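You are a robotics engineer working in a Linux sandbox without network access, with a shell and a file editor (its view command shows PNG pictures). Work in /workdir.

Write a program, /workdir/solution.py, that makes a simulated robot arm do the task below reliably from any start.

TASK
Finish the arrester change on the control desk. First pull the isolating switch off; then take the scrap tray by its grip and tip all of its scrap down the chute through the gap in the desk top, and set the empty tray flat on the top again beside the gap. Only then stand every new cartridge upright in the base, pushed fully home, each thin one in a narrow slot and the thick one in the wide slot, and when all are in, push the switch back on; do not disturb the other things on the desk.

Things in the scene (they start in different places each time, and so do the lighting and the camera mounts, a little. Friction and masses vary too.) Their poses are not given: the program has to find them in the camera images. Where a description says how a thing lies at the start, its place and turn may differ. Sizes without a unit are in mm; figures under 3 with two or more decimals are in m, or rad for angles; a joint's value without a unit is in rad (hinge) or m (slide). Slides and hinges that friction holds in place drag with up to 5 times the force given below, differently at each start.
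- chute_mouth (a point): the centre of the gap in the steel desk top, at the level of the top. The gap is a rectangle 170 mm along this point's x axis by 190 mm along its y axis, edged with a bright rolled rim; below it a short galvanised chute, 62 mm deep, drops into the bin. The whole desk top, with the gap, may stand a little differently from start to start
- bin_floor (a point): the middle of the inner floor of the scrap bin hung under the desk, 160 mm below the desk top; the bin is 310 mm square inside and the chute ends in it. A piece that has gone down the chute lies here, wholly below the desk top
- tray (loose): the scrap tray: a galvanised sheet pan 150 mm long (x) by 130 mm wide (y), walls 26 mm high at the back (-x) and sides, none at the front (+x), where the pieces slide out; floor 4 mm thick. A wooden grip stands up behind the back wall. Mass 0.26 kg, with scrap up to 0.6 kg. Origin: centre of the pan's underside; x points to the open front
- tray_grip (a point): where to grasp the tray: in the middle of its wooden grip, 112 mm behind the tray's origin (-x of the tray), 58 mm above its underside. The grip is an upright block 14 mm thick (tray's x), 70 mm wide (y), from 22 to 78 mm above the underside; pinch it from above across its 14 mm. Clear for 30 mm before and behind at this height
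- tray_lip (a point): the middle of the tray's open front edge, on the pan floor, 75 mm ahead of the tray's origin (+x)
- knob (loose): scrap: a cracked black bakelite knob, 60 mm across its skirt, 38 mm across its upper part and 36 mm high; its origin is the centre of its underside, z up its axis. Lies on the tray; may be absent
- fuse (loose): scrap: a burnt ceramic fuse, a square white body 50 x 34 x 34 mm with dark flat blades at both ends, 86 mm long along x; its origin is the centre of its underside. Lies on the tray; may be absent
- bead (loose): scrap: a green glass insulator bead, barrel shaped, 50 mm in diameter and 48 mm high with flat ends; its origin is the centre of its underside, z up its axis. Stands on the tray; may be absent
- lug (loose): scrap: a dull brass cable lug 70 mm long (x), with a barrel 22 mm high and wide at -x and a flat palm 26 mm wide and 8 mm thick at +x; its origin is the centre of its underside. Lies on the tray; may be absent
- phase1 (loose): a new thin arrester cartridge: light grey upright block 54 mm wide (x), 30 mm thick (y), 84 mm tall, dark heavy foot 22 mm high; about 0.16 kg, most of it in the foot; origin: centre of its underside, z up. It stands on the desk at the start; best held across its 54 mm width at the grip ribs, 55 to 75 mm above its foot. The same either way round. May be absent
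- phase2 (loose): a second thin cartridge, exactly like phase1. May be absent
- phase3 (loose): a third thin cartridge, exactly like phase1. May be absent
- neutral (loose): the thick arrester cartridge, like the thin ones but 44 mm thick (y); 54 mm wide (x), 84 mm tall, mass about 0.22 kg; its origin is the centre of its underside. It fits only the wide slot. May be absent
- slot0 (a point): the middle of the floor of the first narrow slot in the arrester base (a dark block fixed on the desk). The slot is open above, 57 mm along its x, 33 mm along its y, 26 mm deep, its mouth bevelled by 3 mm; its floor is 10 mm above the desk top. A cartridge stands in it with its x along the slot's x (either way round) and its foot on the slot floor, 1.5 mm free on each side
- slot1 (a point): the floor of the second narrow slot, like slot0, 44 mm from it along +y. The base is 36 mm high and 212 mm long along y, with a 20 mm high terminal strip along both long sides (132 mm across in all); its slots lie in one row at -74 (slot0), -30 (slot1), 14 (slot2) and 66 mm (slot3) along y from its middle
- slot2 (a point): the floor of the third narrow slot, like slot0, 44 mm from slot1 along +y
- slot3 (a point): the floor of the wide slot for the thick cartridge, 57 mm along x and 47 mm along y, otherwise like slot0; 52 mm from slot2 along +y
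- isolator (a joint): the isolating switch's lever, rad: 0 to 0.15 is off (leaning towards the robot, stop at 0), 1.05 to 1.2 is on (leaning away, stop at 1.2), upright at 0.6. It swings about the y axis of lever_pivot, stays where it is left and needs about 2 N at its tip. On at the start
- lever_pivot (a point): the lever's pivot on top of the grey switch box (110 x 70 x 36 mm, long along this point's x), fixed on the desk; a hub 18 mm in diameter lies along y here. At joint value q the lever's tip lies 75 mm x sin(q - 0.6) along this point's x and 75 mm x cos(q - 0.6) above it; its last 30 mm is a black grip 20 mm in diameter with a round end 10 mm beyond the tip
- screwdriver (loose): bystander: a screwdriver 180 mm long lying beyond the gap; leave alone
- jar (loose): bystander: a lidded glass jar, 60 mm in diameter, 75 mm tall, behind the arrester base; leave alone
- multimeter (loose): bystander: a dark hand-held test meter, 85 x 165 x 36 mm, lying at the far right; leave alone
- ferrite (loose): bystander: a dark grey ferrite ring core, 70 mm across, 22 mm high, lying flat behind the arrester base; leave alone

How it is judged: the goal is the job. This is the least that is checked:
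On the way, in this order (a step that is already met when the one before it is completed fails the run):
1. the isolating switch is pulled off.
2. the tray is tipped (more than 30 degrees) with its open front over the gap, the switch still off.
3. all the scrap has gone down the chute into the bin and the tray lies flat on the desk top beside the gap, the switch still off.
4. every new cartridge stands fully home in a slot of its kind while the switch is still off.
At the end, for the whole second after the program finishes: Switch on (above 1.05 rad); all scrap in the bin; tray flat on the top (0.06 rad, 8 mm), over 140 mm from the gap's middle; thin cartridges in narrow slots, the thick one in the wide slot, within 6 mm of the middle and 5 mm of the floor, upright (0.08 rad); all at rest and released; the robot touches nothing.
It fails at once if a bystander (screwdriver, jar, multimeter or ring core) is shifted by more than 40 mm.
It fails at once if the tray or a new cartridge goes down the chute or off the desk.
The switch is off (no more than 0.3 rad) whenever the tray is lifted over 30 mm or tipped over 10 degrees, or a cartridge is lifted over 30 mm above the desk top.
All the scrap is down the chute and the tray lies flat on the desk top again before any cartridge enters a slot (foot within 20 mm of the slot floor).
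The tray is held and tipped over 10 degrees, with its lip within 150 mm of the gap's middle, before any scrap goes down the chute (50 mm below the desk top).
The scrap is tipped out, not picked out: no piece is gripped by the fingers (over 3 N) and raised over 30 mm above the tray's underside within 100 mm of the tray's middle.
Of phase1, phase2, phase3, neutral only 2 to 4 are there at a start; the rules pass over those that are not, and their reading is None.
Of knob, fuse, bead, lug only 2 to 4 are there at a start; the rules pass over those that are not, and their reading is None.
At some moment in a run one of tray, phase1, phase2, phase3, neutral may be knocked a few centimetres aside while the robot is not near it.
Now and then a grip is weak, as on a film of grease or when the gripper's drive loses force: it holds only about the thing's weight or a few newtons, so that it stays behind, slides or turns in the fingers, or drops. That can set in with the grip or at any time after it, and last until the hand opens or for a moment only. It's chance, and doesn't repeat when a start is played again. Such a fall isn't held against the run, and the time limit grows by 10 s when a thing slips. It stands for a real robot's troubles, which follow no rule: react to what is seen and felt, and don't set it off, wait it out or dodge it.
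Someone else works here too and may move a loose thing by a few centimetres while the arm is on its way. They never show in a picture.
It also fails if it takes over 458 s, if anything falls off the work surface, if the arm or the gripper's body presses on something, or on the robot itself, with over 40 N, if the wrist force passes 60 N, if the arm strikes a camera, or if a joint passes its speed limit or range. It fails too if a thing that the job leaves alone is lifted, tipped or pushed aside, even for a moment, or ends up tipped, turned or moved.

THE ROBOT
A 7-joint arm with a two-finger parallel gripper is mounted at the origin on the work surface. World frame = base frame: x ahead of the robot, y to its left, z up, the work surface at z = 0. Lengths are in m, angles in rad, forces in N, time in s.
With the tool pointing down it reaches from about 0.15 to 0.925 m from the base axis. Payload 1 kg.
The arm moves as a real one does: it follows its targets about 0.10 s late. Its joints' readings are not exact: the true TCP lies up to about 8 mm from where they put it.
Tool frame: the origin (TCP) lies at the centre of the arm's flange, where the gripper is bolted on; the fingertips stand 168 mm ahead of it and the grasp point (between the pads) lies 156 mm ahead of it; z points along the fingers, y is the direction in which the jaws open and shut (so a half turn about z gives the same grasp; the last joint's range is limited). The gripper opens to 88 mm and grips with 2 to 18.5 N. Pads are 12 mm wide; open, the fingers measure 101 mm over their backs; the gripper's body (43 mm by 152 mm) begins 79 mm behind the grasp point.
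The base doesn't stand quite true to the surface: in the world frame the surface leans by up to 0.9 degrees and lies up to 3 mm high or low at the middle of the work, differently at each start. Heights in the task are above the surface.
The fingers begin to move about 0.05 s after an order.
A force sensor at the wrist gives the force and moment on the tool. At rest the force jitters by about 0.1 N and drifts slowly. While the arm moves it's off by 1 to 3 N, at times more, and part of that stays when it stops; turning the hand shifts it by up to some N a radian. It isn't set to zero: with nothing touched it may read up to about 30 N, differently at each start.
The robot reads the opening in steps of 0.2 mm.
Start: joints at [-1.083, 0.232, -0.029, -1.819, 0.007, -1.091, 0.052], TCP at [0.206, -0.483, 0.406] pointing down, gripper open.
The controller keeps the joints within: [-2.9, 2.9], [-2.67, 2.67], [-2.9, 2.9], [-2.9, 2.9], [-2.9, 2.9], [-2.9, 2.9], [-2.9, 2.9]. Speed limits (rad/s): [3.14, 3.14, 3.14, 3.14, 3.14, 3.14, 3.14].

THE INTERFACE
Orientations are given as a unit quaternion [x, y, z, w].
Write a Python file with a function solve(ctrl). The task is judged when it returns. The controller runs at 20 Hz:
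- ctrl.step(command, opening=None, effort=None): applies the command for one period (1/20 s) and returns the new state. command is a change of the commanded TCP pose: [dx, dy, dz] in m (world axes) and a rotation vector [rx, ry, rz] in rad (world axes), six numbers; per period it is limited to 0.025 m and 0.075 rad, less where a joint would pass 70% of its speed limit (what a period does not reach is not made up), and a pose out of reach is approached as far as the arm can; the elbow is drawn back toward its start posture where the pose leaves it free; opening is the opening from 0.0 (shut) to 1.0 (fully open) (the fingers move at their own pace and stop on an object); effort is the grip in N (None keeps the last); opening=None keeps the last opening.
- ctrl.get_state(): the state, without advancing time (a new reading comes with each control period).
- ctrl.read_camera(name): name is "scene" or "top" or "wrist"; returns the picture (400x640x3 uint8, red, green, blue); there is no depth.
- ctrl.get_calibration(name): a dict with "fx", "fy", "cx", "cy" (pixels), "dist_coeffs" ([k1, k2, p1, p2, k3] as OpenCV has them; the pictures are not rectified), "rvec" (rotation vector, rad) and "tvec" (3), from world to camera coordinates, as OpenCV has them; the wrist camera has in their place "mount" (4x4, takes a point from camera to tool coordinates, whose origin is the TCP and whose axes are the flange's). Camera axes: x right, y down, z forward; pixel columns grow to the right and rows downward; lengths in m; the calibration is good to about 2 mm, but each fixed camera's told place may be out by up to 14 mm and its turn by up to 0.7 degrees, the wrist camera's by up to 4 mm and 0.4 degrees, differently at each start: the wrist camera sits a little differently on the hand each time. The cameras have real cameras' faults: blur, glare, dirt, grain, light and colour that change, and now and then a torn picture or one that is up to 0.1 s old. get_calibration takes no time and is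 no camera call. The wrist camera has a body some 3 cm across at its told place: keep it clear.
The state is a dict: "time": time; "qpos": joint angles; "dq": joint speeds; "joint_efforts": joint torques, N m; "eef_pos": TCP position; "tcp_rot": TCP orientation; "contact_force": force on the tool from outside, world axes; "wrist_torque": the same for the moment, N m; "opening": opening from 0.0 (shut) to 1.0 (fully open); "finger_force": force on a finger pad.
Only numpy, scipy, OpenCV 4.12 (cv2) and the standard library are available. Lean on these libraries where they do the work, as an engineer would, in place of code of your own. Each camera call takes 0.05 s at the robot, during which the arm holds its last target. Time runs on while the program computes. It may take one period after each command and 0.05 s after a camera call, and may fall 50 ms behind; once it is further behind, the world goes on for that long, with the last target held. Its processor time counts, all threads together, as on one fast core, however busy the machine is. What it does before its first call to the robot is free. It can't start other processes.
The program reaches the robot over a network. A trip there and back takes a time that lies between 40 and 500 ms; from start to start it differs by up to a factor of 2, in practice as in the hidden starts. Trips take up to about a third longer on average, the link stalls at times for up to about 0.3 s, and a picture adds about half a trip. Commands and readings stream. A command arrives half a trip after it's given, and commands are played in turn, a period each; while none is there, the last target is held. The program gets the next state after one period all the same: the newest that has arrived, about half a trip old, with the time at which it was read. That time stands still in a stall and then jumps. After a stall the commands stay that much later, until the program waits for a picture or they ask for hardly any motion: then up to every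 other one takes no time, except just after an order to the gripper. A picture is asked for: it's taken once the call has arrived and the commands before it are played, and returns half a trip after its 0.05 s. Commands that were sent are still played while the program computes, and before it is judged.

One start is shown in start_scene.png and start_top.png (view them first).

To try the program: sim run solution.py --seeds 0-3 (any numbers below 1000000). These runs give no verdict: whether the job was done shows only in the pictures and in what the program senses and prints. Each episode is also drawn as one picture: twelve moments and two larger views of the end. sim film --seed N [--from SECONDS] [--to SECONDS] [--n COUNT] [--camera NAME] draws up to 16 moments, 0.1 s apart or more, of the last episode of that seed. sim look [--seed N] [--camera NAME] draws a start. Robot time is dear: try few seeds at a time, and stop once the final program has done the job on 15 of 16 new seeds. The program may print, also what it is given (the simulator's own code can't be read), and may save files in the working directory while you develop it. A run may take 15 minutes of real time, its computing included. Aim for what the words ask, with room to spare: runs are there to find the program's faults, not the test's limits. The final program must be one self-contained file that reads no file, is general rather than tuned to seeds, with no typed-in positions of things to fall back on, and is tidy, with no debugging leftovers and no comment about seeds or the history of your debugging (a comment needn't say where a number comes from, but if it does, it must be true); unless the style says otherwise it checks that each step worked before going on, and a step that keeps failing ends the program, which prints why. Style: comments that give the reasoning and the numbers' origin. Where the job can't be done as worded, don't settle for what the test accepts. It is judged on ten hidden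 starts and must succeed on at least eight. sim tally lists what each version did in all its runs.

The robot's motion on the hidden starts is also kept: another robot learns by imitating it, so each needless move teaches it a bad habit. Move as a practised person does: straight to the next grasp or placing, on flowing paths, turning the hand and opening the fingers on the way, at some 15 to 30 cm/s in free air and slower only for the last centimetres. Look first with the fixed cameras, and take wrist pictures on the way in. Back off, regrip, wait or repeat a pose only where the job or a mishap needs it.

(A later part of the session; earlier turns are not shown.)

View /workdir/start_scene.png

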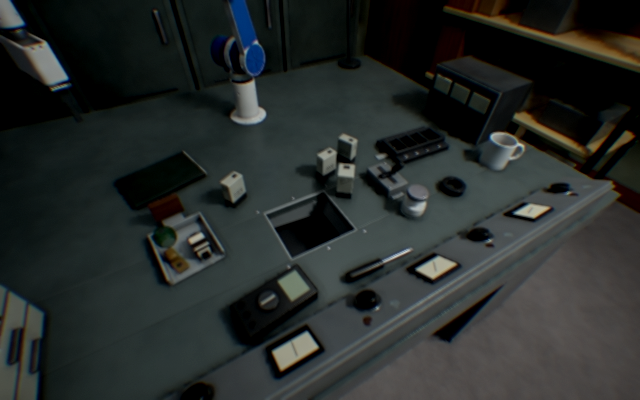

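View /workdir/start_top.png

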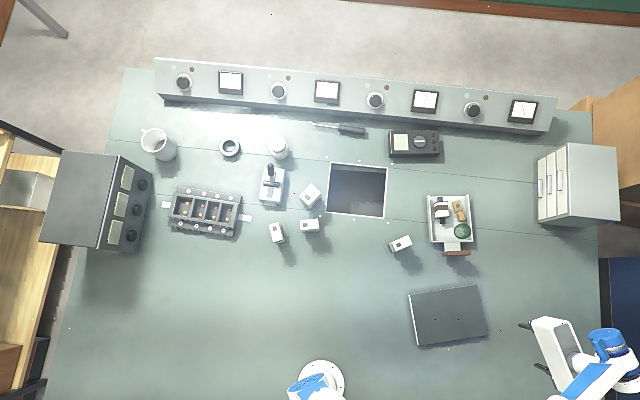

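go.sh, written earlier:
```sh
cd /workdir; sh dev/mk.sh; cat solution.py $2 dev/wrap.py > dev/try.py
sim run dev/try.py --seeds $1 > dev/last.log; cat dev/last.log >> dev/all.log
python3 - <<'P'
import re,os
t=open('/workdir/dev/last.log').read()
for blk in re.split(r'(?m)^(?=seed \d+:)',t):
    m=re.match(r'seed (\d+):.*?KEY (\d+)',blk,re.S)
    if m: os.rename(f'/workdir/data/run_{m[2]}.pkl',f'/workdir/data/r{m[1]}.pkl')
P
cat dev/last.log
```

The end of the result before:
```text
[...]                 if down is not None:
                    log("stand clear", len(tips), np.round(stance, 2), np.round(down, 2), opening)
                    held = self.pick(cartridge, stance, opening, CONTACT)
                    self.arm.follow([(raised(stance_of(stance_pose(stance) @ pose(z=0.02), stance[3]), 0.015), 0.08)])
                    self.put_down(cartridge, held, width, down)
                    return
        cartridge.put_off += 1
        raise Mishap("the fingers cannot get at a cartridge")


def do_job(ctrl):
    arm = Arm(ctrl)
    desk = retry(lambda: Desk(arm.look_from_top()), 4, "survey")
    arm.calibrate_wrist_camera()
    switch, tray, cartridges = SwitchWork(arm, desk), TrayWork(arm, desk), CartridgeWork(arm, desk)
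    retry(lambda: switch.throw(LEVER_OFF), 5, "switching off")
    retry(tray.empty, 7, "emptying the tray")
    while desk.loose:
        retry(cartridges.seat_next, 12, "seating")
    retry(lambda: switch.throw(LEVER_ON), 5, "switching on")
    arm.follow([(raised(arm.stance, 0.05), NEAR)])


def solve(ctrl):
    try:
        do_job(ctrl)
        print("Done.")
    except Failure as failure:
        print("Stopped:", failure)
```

```bash
cd /workdir; python3 - <<'E'
import sys; sys.path.insert(0,'dev')
from ed import *
sub('b_models.py','METER = Model(','JAR = Model(disc(0, 0, 75, 29, LIGHTER, sides=16))\nMETER = Model(')
sub(D,'METER_BOX = block(0, 0, 0, 36, 85, 165)','METER_BOX, JAR_BOX = block(0, 0, 0, 36, 85, 165), block(0, 0, 0, 75, 60, 60)')
sub(D,'''        # The meter, to the far right of the gap, is the one bystander that the tray passes over.
''','''        # Of the bystanders, the tray passes over the meter, and the jar is tall enough to meet the fingers.
''')
sub(D,'''        self.first_view = view
''','''        search = Search(view, (self.gap[0, 3] + 0.03, self.gap[1, 3] + 0.1), (0.85, 0.5), 0.004, reach=0.04)
        self.jar = search.peaks(JAR, [pose()])[0].pose
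        log("jar", show(self.jar), round(view.score(JAR, self.jar, 1.5), 2))
        self.first_view = view
''')
sub(D,'self.tray, self.meter] + [c.pose','self.tray, self.meter, self.jar] + [c.pose')
sub(D,'''(self.switch, LEVER_BOX), (self.meter, METER_BOX)]''','''(self.switch, LEVER_BOX),
                 (self.meter, METER_BOX), (self.jar, JAR_BOX)]''')
sub(D,'''        return ([Bulk(*b) for b in boxes]
                + [Bulk(c.pose, c.box, c.doubt) for c in self.cartridges if c is not without])''','''        return [Bulk(*b) for b in boxes] + [Bulk(c.pose, c.box, c.doubt) for c in self.cartridges if c is not without]''')
between(D,'    def __init__(self, thickness, where):','    @property\n    def box','''    def __init__(self, thickness, sighting):
        self.thickness = thickness
        self.slot = None              # the slot it has been seated in
        self.certain = False          # whether it has ever been seen too well to be something else
        self.handled = False          # whether it has been gripped, and so may have fallen
        self.lost_near = None         # the hand's place when it was missed
        self.put_off = 0              # how often the fingers could not get at it
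        self.seen(sighting)

    def seen(self, match):
        self.pose = match.pose
        self.doubt = 0.0              # how far it may be from there
        self.certain |= bool(match.score > 0.78)

''')
sub(D,'''                    cartridge.thickness, cartridge.pose, cartridge.doubt = thickness, match.pose, 0.0
''','''                    cartridge.thickness = thickness
                    cartridge.seen(match)
''')
sub(D,'Cartridge(thickness, match.pose))','Cartridge(thickness, match))')
sub(J,'''        cartridge.pose, cartridge.doubt = match.pose, 0.0
        return True''','''        cartridge.seen(match)
        return True''')
sub(J,'            elif cartridge.handled:\n','            elif cartridge.certain:\n')
sub(A,'"""How far the commanded stance is from the reported one: joint friction leaves up to 1 mm."""','"""How far the commanded stance is from the reported one; even at rest that is up to 1 mm."""')
sub(J,'''        self.angle = goal
        self.angle = self.lever_angle(arm.look(4))''','''        self.angle = goal                                           # where to look again, should it not be seen
        self.angle = self.lever_angle(arm.look(4))''')
sub(J,'''        # The first 12 degrees, too few for anything to slide, blend with the end of the carry.
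''','''        # The first 12 degrees of tipping belong to the carry's arch, so that the hand need not dip before them.
''')
between(J,'        """Counts points on a 2 mm grid','        floor = apply(tray','''        """Counts the points of a 2 mm grid over the pan's floor that lie on an edge. A shadow
        along a wall can take a whole row of 60; scrap has outlines and markings on far more."""
''')
sub(J,'''        slope = cv2.remap(slope, view.project(floor).astype(np.float32)[None], None, cv2.INTER_LINEAR)[0]
''','''        slope = view.sample(slope, floor)
''')
sub(V,'''    def tones(self, points):
        return cv2.remap(self.channels[GREY], self.project(points).astype(np.float32)[None], None, cv2.INTER_LINEAR)[0]
''','''    def sample(self, image, points):
        return cv2.remap(image, self.project(points).astype(np.float32)[None], None, cv2.INTER_LINEAR)[0]

    def tones(self, points):
        return self.sample(self.channels[GREY], points)
''')
sub(J,'np.arange(-0.15, -0.04, 0.02) for y','np.arange(-0.13, -0.04, 0.02) for y')
sub(J,'''    def seat_next(self):
        if not self.desk.loose:
            return
''','''    def seat_next(self):
        if not self.desk.loose:                                     # the last one proved to be something else
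            return
''')
# section marks and the Grasp record
sub(J,'    def find(self, cartridge):','    # ---- finding\n\n    def find(self, cartridge):')
sub(J,'    def pick(self, cartridge','    # ---- carrying\n\n    def pick(self, cartridge')
sub(J,'    def insert(self, cartridge','    # ---- seating\n\n    def insert(self, cartridge')
sub(J,'    def clear_spots(self','    # ---- putting a fallen, hemmed-in or badly held cartridge in the clear\n\n    def clear_spots(self')
sub(J,'''

class CartridgeWork(Work):''','''
Grasp = namedtuple("Grasp", "stance opening width awkwardness")


class CartridgeWork(Work):''')
between(J,'    def odd_grasps(self','def do_job','''    def odd_grasps(self, cartridge):
        """Every way of getting the fingers round the cartridge, easiest first."""
        desk, bulks = self.desk, self.desk.obstacles(cartridge)
        grasps = []
        for axis, side, slant in itertools.product(range(3), (-1, 1), np.arange(-5, 6) * 0.16):
            across, width = side * cartridge.pose[:3, axis], (WIDTH, cartridge.thickness * MM, HEIGHT)[axis]
            if abs(across[2]) > 0.65:
                continue
            attitude = rigid(Rotation.align_vectors([across, Z], [Y, Z], (np.inf, 1))[0].as_rotvec()) @ rigid(slant * Y)
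            for height, lift in itertools.product((0.066, 0.052, 0.038) if axis < 2 else (HEIGHT / 2,), (0.004, 0.012)):
                x, y, z = apply(cartridge.pose, height * Z)
                hand = pose(x, y, z + lift) @ attitude
                # A leaning wrist must keep away from the tall things behind the base and to its left.
                wrist = apply(hand, 0.2 * Z)
                if lean_of(hand) > 0.35 and (wrist[0] > desk.gap[0, 3] or wrist[1] > desk.base[1, 3] + 0.08):
                    continue
                stance = stance_of(hand, np.arctan2(y, x))
                cost = lean_of(hand) ** 2 + 0.1 * abs(stance[3] - self.arm.stance[3]) - 5 * height + 30 * lift + (axis == 2)
                grasps += [Grasp(stance, min(width + play, STROKE), width, cost - 20 * play) for play in (0.02, 0.01)]
        return [g for g in sorted(grasps, key=lambda g: g.awkwardness)
                if reachable(g.stance) and room_for_hand(desk, bulks, stance_pose(g.stance), g.opening) > 0.002]

    def stand_clear(self, cartridge):
        """Takes the cartridge any way it can be had and stands it in the clear, the hand leaning
        one way to take it and the other to let go. Failing that, it is laid there for a second go."""
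        grasps = self.odd_grasps(cartridge)
        righting = sorted(grasps, key=lambda g: g.awkwardness + lean_of(inv(cartridge.pose) @ stance_pose(g.stance)) ** 2)
        for tips, choice in ((STOOD, righting), (LAID, grasps)):
            for stance, opening, width, _ in choice[:60]:
                down = self.landing(cartridge, inv(stance_pose(stance)) @ cartridge.pose, width, stance, tips)
                if down is not None:
                    log("stand clear", len(tips), np.round(stance, 2), np.round(down, 2), opening)
                    held = self.pick(cartridge, stance, opening, CONTACT)
                    self.arm.follow([(raised(stance_of(stance_pose(stance) @ pose(z=0.02), stance[3]), 0.015), 0.08)])
                    self.put_down(cartridge, held, width, down)
                    return
        cartridge.put_off += 1
        raise Mishap("the fingers cannot get at a cartridge")


''')
sub(J,'arm.stance, [0 * X]))','arm.stance, STOOD))')
sub(J,'''
Grasp = namedtuple''','''STOOD, LAID = [0 * X], [sign * np.pi / 2 * axis for axis in (X, Y) for sign in (-1, 1)]      # attitudes as rotation vectors

Grasp = namedtuple''')
E
cat > dev/mk.sh <<'E'
cd /workdir; cat src/[a-z]_*.py > dev/logged.py; grep -v '^ *log(' dev/logged.py > solution.py
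E
sed -i 's#cat solution.py \$2#cat dev/logged.py $2#' dev/go.sh; sed -i 's/^import solution$/import logged as solution/; s/^from solution import/from logged import/' dev/off.py
sh dev/mk.sh; python3 -m pyflakes solution.py 2>&1 | head; python3 -c "import solution"; awk 'length>130{print FILENAME": "FNR": "length}' solution.py; cd dev; cat > t14.py <<'E'
from off import *
L=[]; solution.log=lambda *a:L.append(a); c_=[]
for s in range(26):
    d=load(s); c=d['cal']['top']; v=View(d['img']['top'][0],Lens(c),inv(rigid(c['rvec'],c['tvec'])))
    D=Desk(v); im=big(v,1); draw(im,v,JAR,D.jar,1); draw(im,v,METER,D.meter,1); c_.append(im[70:230,100:480])
save('a',tile(c_,5))
E
python3 t14.py
```

View /workdir/pics/a.png

```text
solution.py: 841: 134
solution.py: 1401: 132
solution.py: 1440: 132
```

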